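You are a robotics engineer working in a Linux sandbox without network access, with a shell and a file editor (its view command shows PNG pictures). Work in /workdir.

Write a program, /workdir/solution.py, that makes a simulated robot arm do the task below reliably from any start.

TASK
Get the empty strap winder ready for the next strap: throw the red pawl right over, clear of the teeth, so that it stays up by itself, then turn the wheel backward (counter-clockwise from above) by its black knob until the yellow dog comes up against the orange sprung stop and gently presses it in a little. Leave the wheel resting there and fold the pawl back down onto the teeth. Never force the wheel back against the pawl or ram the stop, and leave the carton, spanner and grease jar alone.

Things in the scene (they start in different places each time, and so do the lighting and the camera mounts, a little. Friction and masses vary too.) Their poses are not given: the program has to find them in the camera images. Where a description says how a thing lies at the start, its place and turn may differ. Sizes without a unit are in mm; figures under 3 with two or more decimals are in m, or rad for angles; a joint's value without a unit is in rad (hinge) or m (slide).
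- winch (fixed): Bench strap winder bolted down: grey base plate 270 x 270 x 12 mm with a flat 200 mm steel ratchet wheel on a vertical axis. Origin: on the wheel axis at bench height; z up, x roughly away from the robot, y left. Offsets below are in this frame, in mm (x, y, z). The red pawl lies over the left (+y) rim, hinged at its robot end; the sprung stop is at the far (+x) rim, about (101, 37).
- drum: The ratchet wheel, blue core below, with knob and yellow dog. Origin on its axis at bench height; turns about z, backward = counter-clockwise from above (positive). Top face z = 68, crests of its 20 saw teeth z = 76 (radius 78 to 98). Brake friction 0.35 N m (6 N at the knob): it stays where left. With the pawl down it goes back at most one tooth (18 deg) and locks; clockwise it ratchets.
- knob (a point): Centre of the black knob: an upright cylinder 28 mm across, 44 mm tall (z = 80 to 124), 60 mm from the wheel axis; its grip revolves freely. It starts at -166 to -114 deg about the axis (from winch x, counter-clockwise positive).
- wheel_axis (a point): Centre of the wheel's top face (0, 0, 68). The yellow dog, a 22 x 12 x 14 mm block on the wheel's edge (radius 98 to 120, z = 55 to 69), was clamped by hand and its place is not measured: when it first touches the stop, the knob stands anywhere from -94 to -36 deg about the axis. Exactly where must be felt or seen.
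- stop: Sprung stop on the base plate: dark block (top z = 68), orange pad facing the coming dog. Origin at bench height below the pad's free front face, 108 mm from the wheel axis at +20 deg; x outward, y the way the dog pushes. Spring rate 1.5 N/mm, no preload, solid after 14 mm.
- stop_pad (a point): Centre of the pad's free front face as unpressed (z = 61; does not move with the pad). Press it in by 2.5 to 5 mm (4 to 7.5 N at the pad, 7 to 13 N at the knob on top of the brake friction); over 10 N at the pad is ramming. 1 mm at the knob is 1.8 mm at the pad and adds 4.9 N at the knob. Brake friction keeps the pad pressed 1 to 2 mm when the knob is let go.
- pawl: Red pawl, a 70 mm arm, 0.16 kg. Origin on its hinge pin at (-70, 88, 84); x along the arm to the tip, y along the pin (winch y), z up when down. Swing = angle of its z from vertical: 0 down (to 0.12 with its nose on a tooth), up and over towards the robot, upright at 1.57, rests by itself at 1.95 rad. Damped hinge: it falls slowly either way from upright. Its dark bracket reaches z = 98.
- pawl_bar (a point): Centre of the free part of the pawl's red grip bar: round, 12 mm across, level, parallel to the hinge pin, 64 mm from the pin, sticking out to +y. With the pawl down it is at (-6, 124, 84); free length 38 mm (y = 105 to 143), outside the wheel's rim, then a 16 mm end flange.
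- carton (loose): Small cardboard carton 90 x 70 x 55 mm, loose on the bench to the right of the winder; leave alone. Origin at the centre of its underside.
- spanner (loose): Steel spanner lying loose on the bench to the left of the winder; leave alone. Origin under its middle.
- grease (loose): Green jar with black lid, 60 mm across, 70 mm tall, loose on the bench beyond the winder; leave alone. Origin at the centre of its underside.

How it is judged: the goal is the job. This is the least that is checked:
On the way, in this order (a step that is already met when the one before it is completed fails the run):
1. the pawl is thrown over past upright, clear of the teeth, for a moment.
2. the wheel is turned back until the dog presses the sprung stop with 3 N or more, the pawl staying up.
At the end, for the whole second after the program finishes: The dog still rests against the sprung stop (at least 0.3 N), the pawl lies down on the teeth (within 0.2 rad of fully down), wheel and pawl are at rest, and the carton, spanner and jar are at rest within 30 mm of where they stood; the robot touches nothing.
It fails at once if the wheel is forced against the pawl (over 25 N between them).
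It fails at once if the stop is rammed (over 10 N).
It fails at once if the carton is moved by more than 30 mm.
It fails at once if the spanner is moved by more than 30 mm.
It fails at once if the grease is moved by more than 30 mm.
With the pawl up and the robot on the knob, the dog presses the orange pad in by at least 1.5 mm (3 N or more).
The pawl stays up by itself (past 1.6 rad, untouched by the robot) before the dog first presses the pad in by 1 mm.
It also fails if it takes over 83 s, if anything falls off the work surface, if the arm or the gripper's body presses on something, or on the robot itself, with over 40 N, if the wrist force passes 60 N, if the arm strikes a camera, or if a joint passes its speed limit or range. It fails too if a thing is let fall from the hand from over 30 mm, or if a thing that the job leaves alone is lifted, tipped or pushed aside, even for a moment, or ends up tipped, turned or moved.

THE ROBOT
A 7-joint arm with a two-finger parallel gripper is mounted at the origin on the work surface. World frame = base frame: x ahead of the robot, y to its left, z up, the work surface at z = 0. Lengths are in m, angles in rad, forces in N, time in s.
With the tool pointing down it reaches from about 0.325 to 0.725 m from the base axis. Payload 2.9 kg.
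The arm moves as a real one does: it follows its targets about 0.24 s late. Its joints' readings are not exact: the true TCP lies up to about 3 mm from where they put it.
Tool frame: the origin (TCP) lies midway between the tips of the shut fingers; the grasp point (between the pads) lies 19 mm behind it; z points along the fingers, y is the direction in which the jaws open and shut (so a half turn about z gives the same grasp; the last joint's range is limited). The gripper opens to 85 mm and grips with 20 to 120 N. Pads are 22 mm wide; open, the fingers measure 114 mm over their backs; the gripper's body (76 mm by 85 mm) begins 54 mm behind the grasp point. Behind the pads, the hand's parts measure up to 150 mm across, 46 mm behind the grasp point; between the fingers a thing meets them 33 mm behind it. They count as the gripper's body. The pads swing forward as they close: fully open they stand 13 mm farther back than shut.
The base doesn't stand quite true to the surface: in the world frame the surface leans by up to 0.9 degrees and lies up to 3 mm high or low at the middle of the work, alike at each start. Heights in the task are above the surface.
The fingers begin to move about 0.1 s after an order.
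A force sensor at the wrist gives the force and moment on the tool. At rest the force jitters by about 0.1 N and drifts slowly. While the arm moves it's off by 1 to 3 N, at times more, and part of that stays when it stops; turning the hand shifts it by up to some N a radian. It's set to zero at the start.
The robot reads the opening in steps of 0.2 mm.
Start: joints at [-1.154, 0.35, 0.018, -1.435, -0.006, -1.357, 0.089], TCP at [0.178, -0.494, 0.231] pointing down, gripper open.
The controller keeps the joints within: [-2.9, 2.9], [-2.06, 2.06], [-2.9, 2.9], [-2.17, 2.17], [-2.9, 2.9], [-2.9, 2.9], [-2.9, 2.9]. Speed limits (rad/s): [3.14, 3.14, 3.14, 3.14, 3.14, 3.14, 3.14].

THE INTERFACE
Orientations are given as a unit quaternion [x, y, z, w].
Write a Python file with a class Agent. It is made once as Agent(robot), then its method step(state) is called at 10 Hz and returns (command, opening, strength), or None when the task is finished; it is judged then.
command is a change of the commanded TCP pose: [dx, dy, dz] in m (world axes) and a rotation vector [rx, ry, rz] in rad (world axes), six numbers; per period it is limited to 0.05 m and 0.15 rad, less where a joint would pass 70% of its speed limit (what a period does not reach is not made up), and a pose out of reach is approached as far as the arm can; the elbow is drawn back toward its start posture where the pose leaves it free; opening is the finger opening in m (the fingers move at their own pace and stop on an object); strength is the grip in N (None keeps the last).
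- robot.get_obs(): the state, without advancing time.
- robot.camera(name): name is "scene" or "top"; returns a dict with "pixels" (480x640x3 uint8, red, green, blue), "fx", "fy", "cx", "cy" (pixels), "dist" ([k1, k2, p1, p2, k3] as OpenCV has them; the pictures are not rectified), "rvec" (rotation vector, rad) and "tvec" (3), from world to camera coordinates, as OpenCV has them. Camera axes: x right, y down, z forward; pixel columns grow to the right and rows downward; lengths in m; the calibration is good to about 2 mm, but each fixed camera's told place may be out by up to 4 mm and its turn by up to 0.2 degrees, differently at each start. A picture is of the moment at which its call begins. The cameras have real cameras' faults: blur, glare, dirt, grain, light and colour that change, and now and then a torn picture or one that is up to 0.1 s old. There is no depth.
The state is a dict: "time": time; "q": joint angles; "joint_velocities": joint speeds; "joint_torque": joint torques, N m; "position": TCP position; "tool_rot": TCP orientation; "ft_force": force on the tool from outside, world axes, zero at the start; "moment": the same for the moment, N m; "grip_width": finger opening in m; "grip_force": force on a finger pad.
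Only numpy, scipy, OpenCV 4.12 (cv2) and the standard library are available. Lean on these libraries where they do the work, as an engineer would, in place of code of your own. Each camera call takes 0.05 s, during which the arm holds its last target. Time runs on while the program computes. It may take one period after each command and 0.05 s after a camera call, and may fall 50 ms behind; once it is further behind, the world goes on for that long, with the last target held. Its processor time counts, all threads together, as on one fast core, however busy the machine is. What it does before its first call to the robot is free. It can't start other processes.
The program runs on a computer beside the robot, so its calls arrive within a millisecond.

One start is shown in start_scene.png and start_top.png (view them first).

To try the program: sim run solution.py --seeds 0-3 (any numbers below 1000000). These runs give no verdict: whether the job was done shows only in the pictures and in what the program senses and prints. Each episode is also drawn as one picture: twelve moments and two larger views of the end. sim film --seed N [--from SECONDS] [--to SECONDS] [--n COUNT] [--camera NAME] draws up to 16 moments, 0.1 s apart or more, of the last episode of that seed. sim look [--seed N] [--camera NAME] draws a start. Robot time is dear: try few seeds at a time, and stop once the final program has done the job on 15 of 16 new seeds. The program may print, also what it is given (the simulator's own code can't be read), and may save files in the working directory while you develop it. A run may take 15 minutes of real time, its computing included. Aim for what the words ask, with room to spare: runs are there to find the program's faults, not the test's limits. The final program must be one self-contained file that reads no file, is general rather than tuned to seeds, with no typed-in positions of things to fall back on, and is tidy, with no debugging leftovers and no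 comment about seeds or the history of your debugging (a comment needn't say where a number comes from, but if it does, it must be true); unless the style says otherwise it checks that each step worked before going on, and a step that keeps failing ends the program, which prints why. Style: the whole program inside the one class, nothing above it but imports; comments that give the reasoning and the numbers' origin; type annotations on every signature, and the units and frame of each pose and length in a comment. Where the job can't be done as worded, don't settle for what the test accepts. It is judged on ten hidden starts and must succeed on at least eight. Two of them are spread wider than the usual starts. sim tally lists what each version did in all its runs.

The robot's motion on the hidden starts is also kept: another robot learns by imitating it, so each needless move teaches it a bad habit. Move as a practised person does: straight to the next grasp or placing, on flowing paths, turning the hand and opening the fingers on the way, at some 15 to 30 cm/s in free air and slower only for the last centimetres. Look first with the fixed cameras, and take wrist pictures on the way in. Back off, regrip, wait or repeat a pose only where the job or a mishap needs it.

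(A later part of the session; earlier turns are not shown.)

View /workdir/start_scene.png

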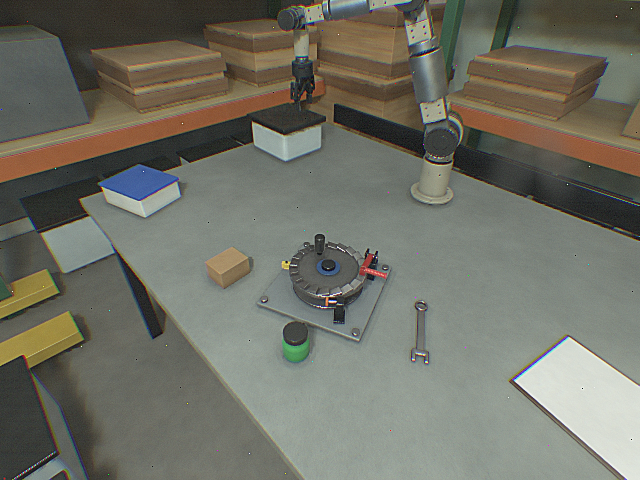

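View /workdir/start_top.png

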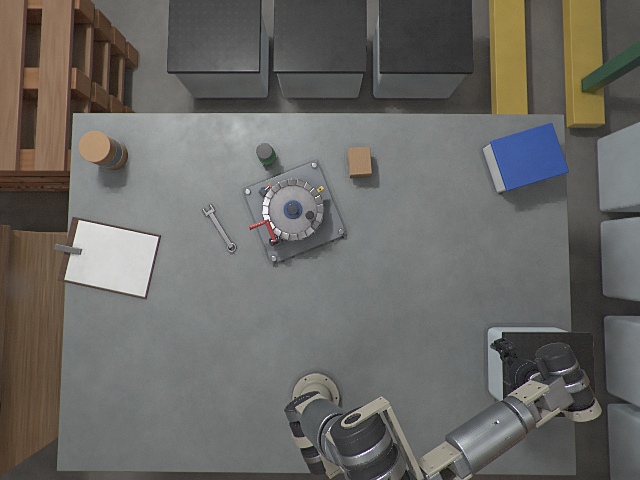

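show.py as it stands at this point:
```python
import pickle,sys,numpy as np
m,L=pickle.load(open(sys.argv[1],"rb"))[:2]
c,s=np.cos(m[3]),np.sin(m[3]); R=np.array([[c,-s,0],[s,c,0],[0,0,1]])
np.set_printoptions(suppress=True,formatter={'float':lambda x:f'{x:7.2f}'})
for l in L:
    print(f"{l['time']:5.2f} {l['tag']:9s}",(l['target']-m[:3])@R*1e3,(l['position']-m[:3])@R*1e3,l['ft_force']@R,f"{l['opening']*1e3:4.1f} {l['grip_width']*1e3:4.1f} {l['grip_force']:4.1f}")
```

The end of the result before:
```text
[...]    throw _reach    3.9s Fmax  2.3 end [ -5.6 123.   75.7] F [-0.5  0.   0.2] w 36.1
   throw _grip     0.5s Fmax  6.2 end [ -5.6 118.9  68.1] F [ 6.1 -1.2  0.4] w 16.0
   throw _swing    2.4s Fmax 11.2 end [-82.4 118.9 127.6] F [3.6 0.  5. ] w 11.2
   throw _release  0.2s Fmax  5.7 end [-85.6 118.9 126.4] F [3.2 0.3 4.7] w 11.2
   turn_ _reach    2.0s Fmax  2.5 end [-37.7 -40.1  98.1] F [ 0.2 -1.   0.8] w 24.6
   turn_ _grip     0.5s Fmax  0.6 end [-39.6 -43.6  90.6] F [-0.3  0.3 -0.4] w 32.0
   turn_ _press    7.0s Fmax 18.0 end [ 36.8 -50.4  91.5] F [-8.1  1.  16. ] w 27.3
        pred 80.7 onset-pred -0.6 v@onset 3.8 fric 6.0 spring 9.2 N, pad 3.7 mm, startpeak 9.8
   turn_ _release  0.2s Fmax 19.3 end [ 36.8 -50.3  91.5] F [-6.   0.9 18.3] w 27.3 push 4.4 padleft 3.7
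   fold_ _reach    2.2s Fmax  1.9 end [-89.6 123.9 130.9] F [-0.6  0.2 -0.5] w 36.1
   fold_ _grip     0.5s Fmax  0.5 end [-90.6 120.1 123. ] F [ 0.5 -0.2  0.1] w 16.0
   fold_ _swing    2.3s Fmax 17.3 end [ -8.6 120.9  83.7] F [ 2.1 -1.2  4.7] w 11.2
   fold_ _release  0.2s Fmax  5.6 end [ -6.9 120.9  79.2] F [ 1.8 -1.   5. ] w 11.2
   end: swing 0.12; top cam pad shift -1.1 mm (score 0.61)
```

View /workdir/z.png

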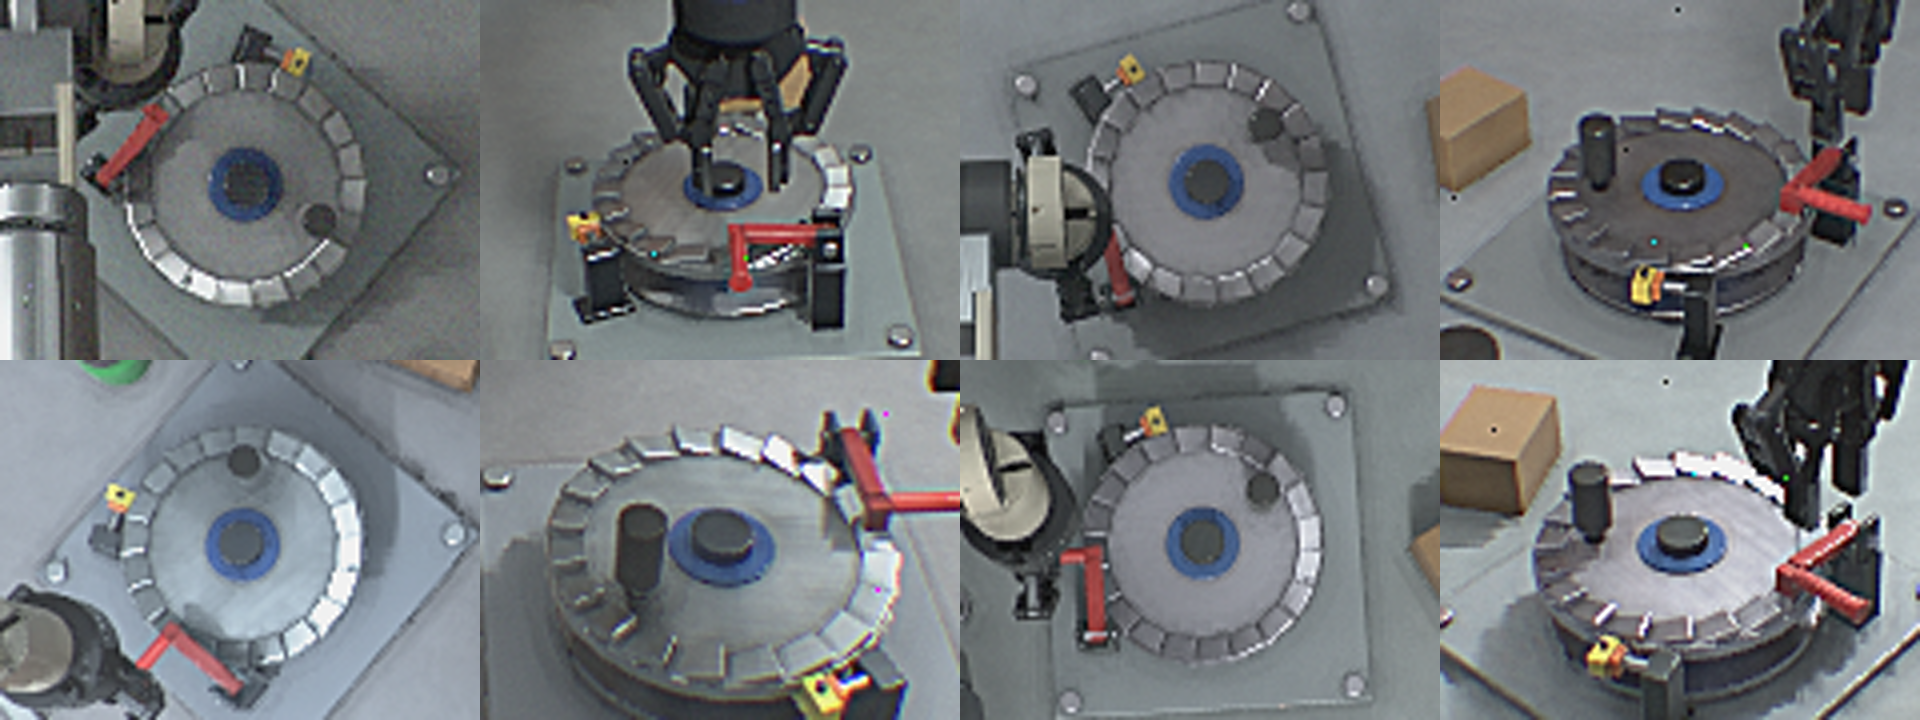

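```bash
cd /workdir; python3 show.py data/r_52_16.pkl | awk '/_press/{f=1} f{print; if(++n>92)exit}'; echo; python3 show.py data/r_49_-41.pkl | awk '/_press/{f=1} f{if(++n>25)print; if(n>60)exit}'
```

```text
 9.54 _press    [ -56.02  -20.27   90.63] [ -56.40  -19.13   90.31] [  -0.93    0.31    5.97] 24.0 27.3 23.6
 9.64 _press    [ -55.17  -22.51   90.80] [ -56.39  -19.13   90.34] [  -1.29    0.66    3.90] 24.0 27.3 23.4
 9.74 _press    [ -53.71  -25.79   90.95] [ -56.40  -19.13   90.35] [  -1.27    0.52    3.83] 24.0 27.3 23.5
 9.84 _press    [ -51.46  -30.03   91.42] [ -56.42  -19.13   90.29] [  -1.24    0.71    7.74] 24.0 27.3 23.9
 9.94 _press    [ -48.64  -34.68   92.17] [ -56.40  -19.14   90.24] [  -4.36    2.33   11.29] 24.0 27.3 24.6
10.04 _press    [ -45.50  -39.08   93.26] [ -56.27  -19.50   90.18] [  -8.11    8.68   15.37] 24.0 27.3 25.6
10.14 _press    [ -42.03  -43.19   94.05] [ -54.86  -23.00   90.26] [  -8.75    6.02   11.75] 24.0 27.3 25.5
10.24 _press    [ -38.07  -46.89   94.43] [ -52.44  -28.00   90.39] [  -6.03    3.00    6.36] 24.0 27.3 24.9
10.34 _press    [ -33.72  -50.18   94.57] [ -49.94  -32.17   90.49] [  -6.42    3.55    3.26] 24.0 27.3 24.6
10.44 _press    [ -29.10  -53.04   94.63] [ -47.31  -35.85   90.55] [  -7.87    4.11    1.70] 24.0 27.3 24.8
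10.54 _press    [ -24.13  -55.38   94.64] [ -43.97  -39.81   90.64] [  -6.54    4.13    1.13] 24.0 27.3 24.7
10.64 _press    [ -18.96  -57.25   94.63] [ -40.03  -43.73   90.71] [  -6.33    3.58   -0.79] 24.0 27.3 24.7
10.74 _press    [ -13.64  -58.63   94.63] [ -35.89  -47.15   90.79] [  -5.81    3.96   -0.84] 24.0 27.3 24.6
10.84 _press    [  -8.22  -59.52   94.63] [ -31.48  -50.18   90.85] [  -6.18    4.08   -0.37] 24.0 27.3 24.6
10.94 _press    [  -2.73  -59.90   94.63] [ -26.76  -52.83   90.92] [  -6.19    3.64    0.23] 24.0 27.3 24.6
11.04 _press    [   2.77  -59.79   94.63] [ -21.88  -55.00   91.00] [  -6.83    2.76    0.28] 24.0 27.3 24.7
11.14 _press    [   8.23  -59.17   94.63] [ -16.87  -56.73   91.07] [  -6.97    1.70   -0.29] 24.0 27.3 24.8
11.24 _press    [  13.61  -58.05   94.63] [ -11.75  -58.01   91.15] [  -7.32    1.81    0.39] 24.0 27.3 24.8
11.34 _press    [  17.80  -56.80   94.64] [  -6.71  -58.83   91.21] [  -6.91    1.77    0.90] 24.0 27.3 24.8
11.44 _press    [  20.73  -55.68   94.66] [  -1.81  -59.19   91.28] [  -7.52    1.80    1.09] 24.0 27.3 24.9
11.54 _press    [  22.78  -54.81   94.66] [   3.06  -59.15   91.35] [  -7.00    0.68    0.88] 24.0 27.3 24.8
11.64 _press    [  24.23  -54.15   94.66] [   7.39  -58.78   91.42] [  -6.01   -0.87    0.08] 24.0 27.3 24.7
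11.74 _press    [  25.26  -53.66   94.66] [  10.66  -58.30   91.46] [  -5.70   -0.59   -0.61] 24.0 27.3 24.6
11.84 _press    [  25.98  -53.29   94.65] [  12.79  -57.89   91.49] [  -5.98   -0.54   -0.60] 24.0 27.3 24.6
11.94 _press    [  26.59  -52.94   94.64] [  14.07  -57.61   91.51] [  -6.15   -0.13   -0.20] 24.0 27.3 24.7
12.04 _press    [  27.20  -52.56   94.63] [  14.94  -57.40   91.52] [  -6.66   -0.10   -0.17] 24.0 27.3 24.8
12.14 _press    [  27.80  -52.17   94.62] [  15.60  -57.23   91.53] [  -6.60   -0.06    0.02] 24.0 27.3 24.9
12.24 _press    [  28.39  -51.76   94.61] [  16.19  -57.07   91.54] [  -6.74   -0.06    0.00] 24.0 27.3 24.9
12.34 _press    [  28.98  -51.35   94.59] [  16.68  -56.94   91.55] [  -6.77   -0.22   -0.19] 24.0 27.3 25.0
12.44 _press    [  29.56  -50.93   94.57] [  17.08  -56.83   91.55] [  -6.73   -0.16   -0.27] 24.0 27.3 25.0
12.54 _press    [  30.13  -50.49   94.55] [  17.41  -56.73   91.55] [  -6.77    0.03   -0.25] 24.0 27.3 25.0
12.64 _press    [  30.71  -50.07   94.53] [  17.81  -56.61   91.56] [  -6.88   -0.52   -0.29] 24.0 27.3 25.1
12.74 _press    [  31.28  -49.64   94.50] [  18.43  -56.41   91.57] [  -6.70   -0.69   -0.60] 24.0 27.3 25.1
12.84 _press    [  31.85  -49.23   94.48] [  19.07  -56.20   91.59] [  -6.64   -1.02   -0.67] 24.0 27.3 25.0
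12.94 _press    [  32.43  -48.82   94.47] [  19.62  -56.01   91.59] [  -6.19   -1.32   -0.82] 24.0 27.3 25.0
13.04 _press    [  33.00  -48.42   94.46] [  20.12  -55.84   91.60] [  -6.39   -1.69   -0.85] 24.0 27.3 25.0
13.14 _press    [  33.57  -48.00   94.44] [  20.67  -55.64   91.61] [  -6.32   -1.91   -1.03] 24.0 27.3 25.0
13.24 _press    [  34.13  -47.59   94.43] [  21.24  -55.42   91.62] [  -6.37   -2.28   -1.14] 24.0 27.3 24.9
13.34 _press    [  34.69  -47.17   94.43] [  21.80  -55.21   91.63] [  -6.19   -2.36   -0.98] 24.0 27.3 24.9
13.44 _press    [  35.25  -46.74   94.40] [  22.30  -55.03   91.64] [  -5.94   -2.43   -1.39] 24.0 27.3 24.9
13.54 _press    [  35.79  -46.29   94.35] [  22.76  -54.84   91.65] [  -6.25   -2.44   -1.71] 24.0 27.3 25.0
13.64 _press    [  36.34  -45.85   94.32] [  23.24  -54.66   91.65] [  -5.82   -2.57   -1.47] 24.0 27.3 25.0
13.74 _press    [  36.87  -45.40   94.29] [  23.73  -54.45   91.66] [  -6.04   -2.71   -1.41] 24.0 27.3 25.0
13.84 _press    [  37.41  -44.94   94.25] [  24.23  -54.24   91.67] [  -6.03   -2.72   -1.50] 24.0 27.3 25.1
13.94 _press    [  37.93  -44.47   94.21] [  24.71  -54.03   91.68] [  -6.05   -2.62   -1.49] 24.0 27.3 25.1
14.04 _press    [  38.45  -44.00   94.18] [  25.18  -53.82   91.68] [  -6.05   -2.48   -1.45] 24.0 27.3 25.2
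14.14 _press    [  38.96  -43.51   94.13] [  25.65  -53.62   91.69] [  -6.16   -2.65   -1.52] 24.0 27.3 25.2
14.24 _press    [  39.47  -43.03   94.07] [  26.11  -53.41   91.70] [  -5.91   -2.82   -1.81] 24.0 27.3 25.3
14.34 _press    [  39.98  -42.54   94.02] [  26.59  -53.17   91.71] [  -5.69   -3.11   -1.78] 24.0 27.3 25.3
14.44 _press    [  40.48  -42.06   93.97] [  27.14  -52.89   91.71] [  -5.57   -3.42   -1.76] 24.0 27.3 25.3
14.54 _press    [  40.98  -41.57   93.91] [  27.71  -52.60   91.72] [  -5.51   -3.66   -1.74] 24.0 27.3 25.2
14.64 _press    [  41.48  -41.08   93.85] [  28.27  -52.31   91.73] [  -5.52   -4.04   -1.79] 24.0 27.3 25.2
14.74 _press    [  41.97  -40.59   93.81] [  28.80  -52.02   91.73] [  -5.39   -3.85   -1.65] 24.0 27.3 25.2
14.84 _press    [  42.46  -40.10   93.75] [  29.30  -51.75   91.74] [  -5.62   -4.65   -1.69] 24.0 27.3 25.2
14.94 _press    [  42.94  -39.59   93.72] [  29.37  -51.71   91.73] [  -6.11   -4.87   -1.27] 24.0 27.3 25.2
15.04 _press    [  43.41  -39.07   93.71] [  29.45  -51.66   91.73] [  -6.82   -5.24   -1.05] 24.0 27.3 25.4
15.14 _press    [  43.87  -38.55   93.71] [  29.63  -51.57   91.73] [  -7.01   -5.43   -0.83] 24.0 27.3 25.5
15.24 _press    [  44.33  -38.02   93.71] [  29.73  -51.51   91.73] [  -7.68   -5.83   -0.67] 24.0 27.3 25.6
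15.34 _press    [  44.76  -37.50   93.71] [  29.86  -51.44   91.74] [  -7.91   -6.19   -0.69] 24.0 27.3 25.7
15.44 _press    [  45.15  -37.04   93.70] [  29.98  -51.36   91.74] [  -8.38   -6.79   -0.81] 24.0 27.3 25.8
15.54 _press    [  45.52  -36.62   93.68] [  30.09  -51.30   91.73] [  -8.48   -7.21   -0.87] 24.0 27.3 25.9
15.64 _press    [  45.86  -36.23   93.66] [  30.20  -51.23   91.74] [  -8.74   -7.49   -0.77] 24.0 27.3 25.9
15.74 _press    [  46.18  -35.88   93.63] [  30.30  -51.17   91.74] [  -9.00   -7.89   -0.91] 24.0 27.3 26.0
15.84 _press    [  46.47  -35.57   93.60] [  30.40  -51.11   91.74] [  -9.43   -8.24   -0.83] 24.0 27.3 26.1
15.94 _press    [  46.73  -35.30   93.57] [  30.49  -51.06   91.74] [  -9.72   -8.56   -0.75] 24.0 27.3 26.2
16.04 _press    [  46.95  -35.07   93.54] [  30.57  -51.01   91.74] [ -10.21   -8.81   -0.58] 24.0 27.3 26.3
16.14 _press    [  47.14  -34.86   93.53] [  30.64  -50.97   91.74] [ -10.50   -8.96   -0.44] 24.0 27.3 26.4
16.24 _press    [  47.34  -34.65   93.51] [  30.71  -50.93   91.74] [ -10.51   -9.15   -0.31] 24.0 27.3 26.4
16.34 _press    [  47.53  -34.43   93.50] [  30.77  -50.89   91.73] [ -10.87   -9.29   -0.30] 24.0 27.3 26.5
16.44 _press    [  47.72  -34.21   93.49] [  30.82  -50.86   91.74] [ -11.08   -9.35   -0.14] 24.0 27.3 26.6
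16.54 _press    [  47.90  -33.99   93.49] [  30.87  -50.83   91.73] [ -11.35   -9.58   -0.04] 24.0 27.3 26.6
16.64 _press    [  48.08  -33.75   93.48] [  30.92  -50.81   91.73] [ -11.56   -9.60    0.03] 24.0 27.3 26.7
16.74 _press    [  48.27  -33.54   93.47] [  30.96  -50.77   91.73] [ -11.66   -9.95   -0.06] 24.0 27.3 26.7
16.84 _press    [  48.46  -33.32   93.46] [  31.02  -50.74   91.73] [ -11.74   -9.98   -0.17] 24.0 27.3 26.8
16.94 _press    [  48.64  -33.09   93.46] [  31.06  -50.71   91.73] [ -12.06   -9.98   -0.08] 24.0 27.3 26.8
17.04 _press    [  43.63  -38.21   92.94] [  31.11  -50.69   91.74] [ -12.17  -10.30    0.03] 24.0 27.3 26.9
17.14 _press    [  38.98  -42.97   92.46] [  31.15  -50.66   91.74] [ -12.07  -10.27   -0.20] 24.0 27.3 26.9
17.24 _press    [  35.49  -46.55   92.10] [  31.15  -50.66   91.73] [ -12.02  -10.40   -0.21] 24.0 27.3 26.9
17.34 _press    [  33.01  -49.14   91.82] [  31.11  -50.78   91.70] [  -9.34   -4.02    2.16] 24.0 27.3 26.9
17.44 _press    [  31.93  -50.28   91.60] [  31.09  -50.81   91.60] [  -7.10    0.00    7.96] 24.0 27.3 26.8
17.54 _press    [  31.90  -50.28   91.46] [  31.05  -50.81   91.46] [  -6.00    2.23   15.40] 24.0 27.3 26.5
17.64 _release  [  31.90  -50.28   91.46] [  31.00  -50.84   91.43] [  -5.63    2.33   17.53] 52.0 27.3 26.3
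17.74 _release  [  31.90  -50.28   91.46] [  30.98  -50.85   91.42] [  -4.73    3.15   18.25] 52.0 27.3 26.0
17.84 _reach    [  31.90  -50.28   91.80] [  30.61  -50.79   89.31] [  -1.16    0.59    1.11] 52.0 40.7  0.0
17.94 _reach    [  31.90  -50.28   94.69] [  30.68  -50.65   88.81] [  -0.85    0.19    0.73] 52.0 51.9  0.0
18.04 _reach    [  31.90  -50.28  102.18] [  31.10  -50.42   88.65] [  -0.64   -0.23    0.44] 52.0 52.1  0.0
18.14 _reach    [  31.90  -50.28  115.43] [  31.50  -50.45   90.23] [  -0.58   -0.67    0.34] 52.0 52.1  0.0
18.24 _reach    [  31.90  -50.28  134.41] [  29.96  -49.58   93.29] [   0.21   -0.28   -0.09] 52.0 52.1  0.0
18.34 _reach    [  31.61  -49.89  157.98] [  29.68  -49.31  100.94] [  -0.01    0.65    0.60] 52.0 52.1  0.0
18.44 _reach    [  21.73  -36.29  176.83] [  30.78  -49.72  114.15] [  -0.36    0.82    0.52] 52.0 52.1  0.0
18.54 _reach    [   6.96  -15.97  184.95] [  31.15  -49.72  131.16] [   0.93   -0.01    0.57] 52.0 52.1  0.0
18.64 _reach    [  -8.46    5.25  188.53] [  27.34  -46.94  149.88] [  -0.80   -0.87    0.55] 52.0 52.1  0.0
18.74 _reach    [ -24.01   26.65  189.87] [  23.47  -36.90  168.73] [   0.19    0.05    0.56] 36.0 52.1  0.0

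12.26 _press    [  15.21  -58.71   94.75] [   6.55  -60.34   91.06] [  -5.74   -3.22    0.56] 24.0 27.3 22.9
12.36 _press    [  15.87  -58.49   94.75] [   7.27  -60.23   91.07] [  -5.99   -3.08    0.63] 24.0 27.3 22.9
12.46 _press    [  16.54  -58.27   94.75] [   7.98  -60.11   91.08] [  -5.67   -3.20    0.67] 24.0 27.3 22.9
12.56 _press    [  17.19  -58.03   94.75] [   8.69  -59.99   91.09] [  -5.81   -3.25    0.66] 24.0 27.3 22.9
12.66 _press    [  17.85  -57.79   94.75] [   9.41  -59.86   91.10] [  -5.76   -3.30    0.81] 24.0 27.3 22.9
12.76 _press    [  18.50  -57.54   94.75] [  10.11  -59.72   91.10] [  -5.74   -3.26    0.90] 24.0 27.3 22.9
12.86 _press    [  19.16  -57.30   94.81] [  10.44  -59.64   91.09] [  -7.51   -3.42    2.10] 24.0 27.3 23.1
12.96 _press    [  19.82  -57.09   94.93] [  10.69  -59.60   91.08] [  -8.19   -3.91    2.96] 24.0 27.3 23.4
13.06 _press    [  20.43  -56.89   95.12] [  11.01  -59.53   91.07] [  -9.33   -4.22    3.72] 24.0 27.3 23.7
13.16 _press    [  20.93  -56.74   95.34] [  11.25  -59.48   91.06] [ -10.38   -4.57    4.34] 24.0 27.3 23.9
13.26 _press    [  21.33  -56.63   95.60] [  11.50  -59.42   91.07] [ -11.51   -4.68    4.67] 24.0 27.3 24.2
13.36 _press    [  21.66  -56.55   95.84] [  11.68  -59.38   91.07] [ -12.07   -5.11    4.50] 24.0 27.3 24.4
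13.46 _press    [  21.95  -56.49   96.06] [  11.83  -59.34   91.08] [ -12.58   -5.43    4.21] 24.0 27.3 24.6
13.56 _press    [  22.24  -56.43   96.23] [  11.93  -59.32   91.09] [ -13.10   -5.52    3.58] 24.0 27.3 24.7
13.66 _press    [  22.53  -56.35   96.35] [  12.01  -59.30   91.10] [ -13.35   -5.49    2.92] 24.0 27.3 24.8
13.76 _press    [  22.81  -56.26   96.42] [  12.08  -59.28   91.11] [ -13.57   -5.63    2.23] 24.0 27.3 24.9
13.86 _press    [  23.09  -56.15   96.46] [  12.14  -59.27   91.12] [ -13.78   -5.72    1.74] 24.0 27.3 25.0
13.96 _press    [  23.36  -56.04   96.50] [  12.22  -59.25   91.12] [ -14.26   -5.62    1.70] 24.0 27.3 25.1
14.06 _press    [  20.33  -56.92   94.88] [  12.31  -59.23   91.12] [ -14.51   -5.92    1.66] 24.0 27.3 25.3
14.16 _press    [  17.55  -57.73   93.38] [  12.40  -59.21   91.12] [ -14.63   -5.80    1.95] 24.0 27.3 25.4
14.26 _press    [  15.46  -58.34   92.25] [  12.41  -59.21   91.12] [ -14.77   -5.92    1.99] 24.0 27.3 25.4
14.36 _press    [  13.98  -58.77   91.43] [  12.38  -59.22   91.07] [ -13.25   -5.21    4.66] 24.0 27.3 25.5
14.46 _press    [  13.34  -58.97   90.89] [  12.37  -59.23   90.89] [ -12.72   -5.36   16.24] 24.0 27.3 26.0
14.56 _press    [  13.34  -58.97   90.84] [  12.38  -59.23   90.84] [ -10.46   -4.67   19.07] 24.0 27.3 25.3
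14.66 _release  [  13.34  -58.97   90.84] [  12.38  -59.23   90.82] [  -8.62   -3.67   20.96] 52.0 27.3 24.8
14.76 _release  [  13.34  -58.97   90.84] [  12.39  -59.23   90.81] [  -7.52   -3.57   21.71] 52.0 27.3 24.6
14.86 _reach    [  13.34  -58.97   91.17] [  13.13  -58.39   89.32] [  -0.47   -1.38    2.43] 52.0 40.7  0.0
14.96 _reach    [  13.34  -58.97   94.05] [  13.00  -58.49   88.83] [  -0.54   -1.62    2.07] 52.0 51.9  0.0
15.06 _reach    [  13.34  -58.97  101.52] [  13.15  -58.63   88.82] [   0.10   -0.76    1.06] 52.0 52.1  0.0
15.16 _reach    [  13.34  -58.97  114.71] [  13.38  -58.64   90.19] [  -0.40   -0.65    0.69] 52.0 52.1  0.0
15.26 _reach    [  13.34  -58.97  133.62] [  11.39  -59.68   93.14] [  -0.81   -0.92    0.31] 52.0 52.1  0.0
15.36 _reach    [  13.15  -58.65  157.10] [  10.61  -60.18  100.54] [  -1.17   -0.49    0.79] 52.0 52.1  0.0
15.46 _reach    [   4.86  -44.84  176.38] [  11.93  -59.74  113.54] [  -0.45   -1.12    0.68] 52.0 52.1  0.0
15.56 _reach    [  -7.96  -23.48  184.77] [  12.51  -59.26  130.33] [  -0.49   -1.09    0.75] 52.0 52.1  0.0
15.66 _reach    [ -21.39   -1.09  188.48] [  11.89  -58.47  149.04] [   0.70   -0.69    1.24] 52.0 52.1  0.0
15.76 _reach    [ -34.95   21.49  189.86] [   6.80  -51.47  165.43] [  -0.17   -1.31    2.35] 36.0 52.1  0.0
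Exception ignored on flushing sys.stdout:
BrokenPipeError: [Errno 32] Broken pipe
```

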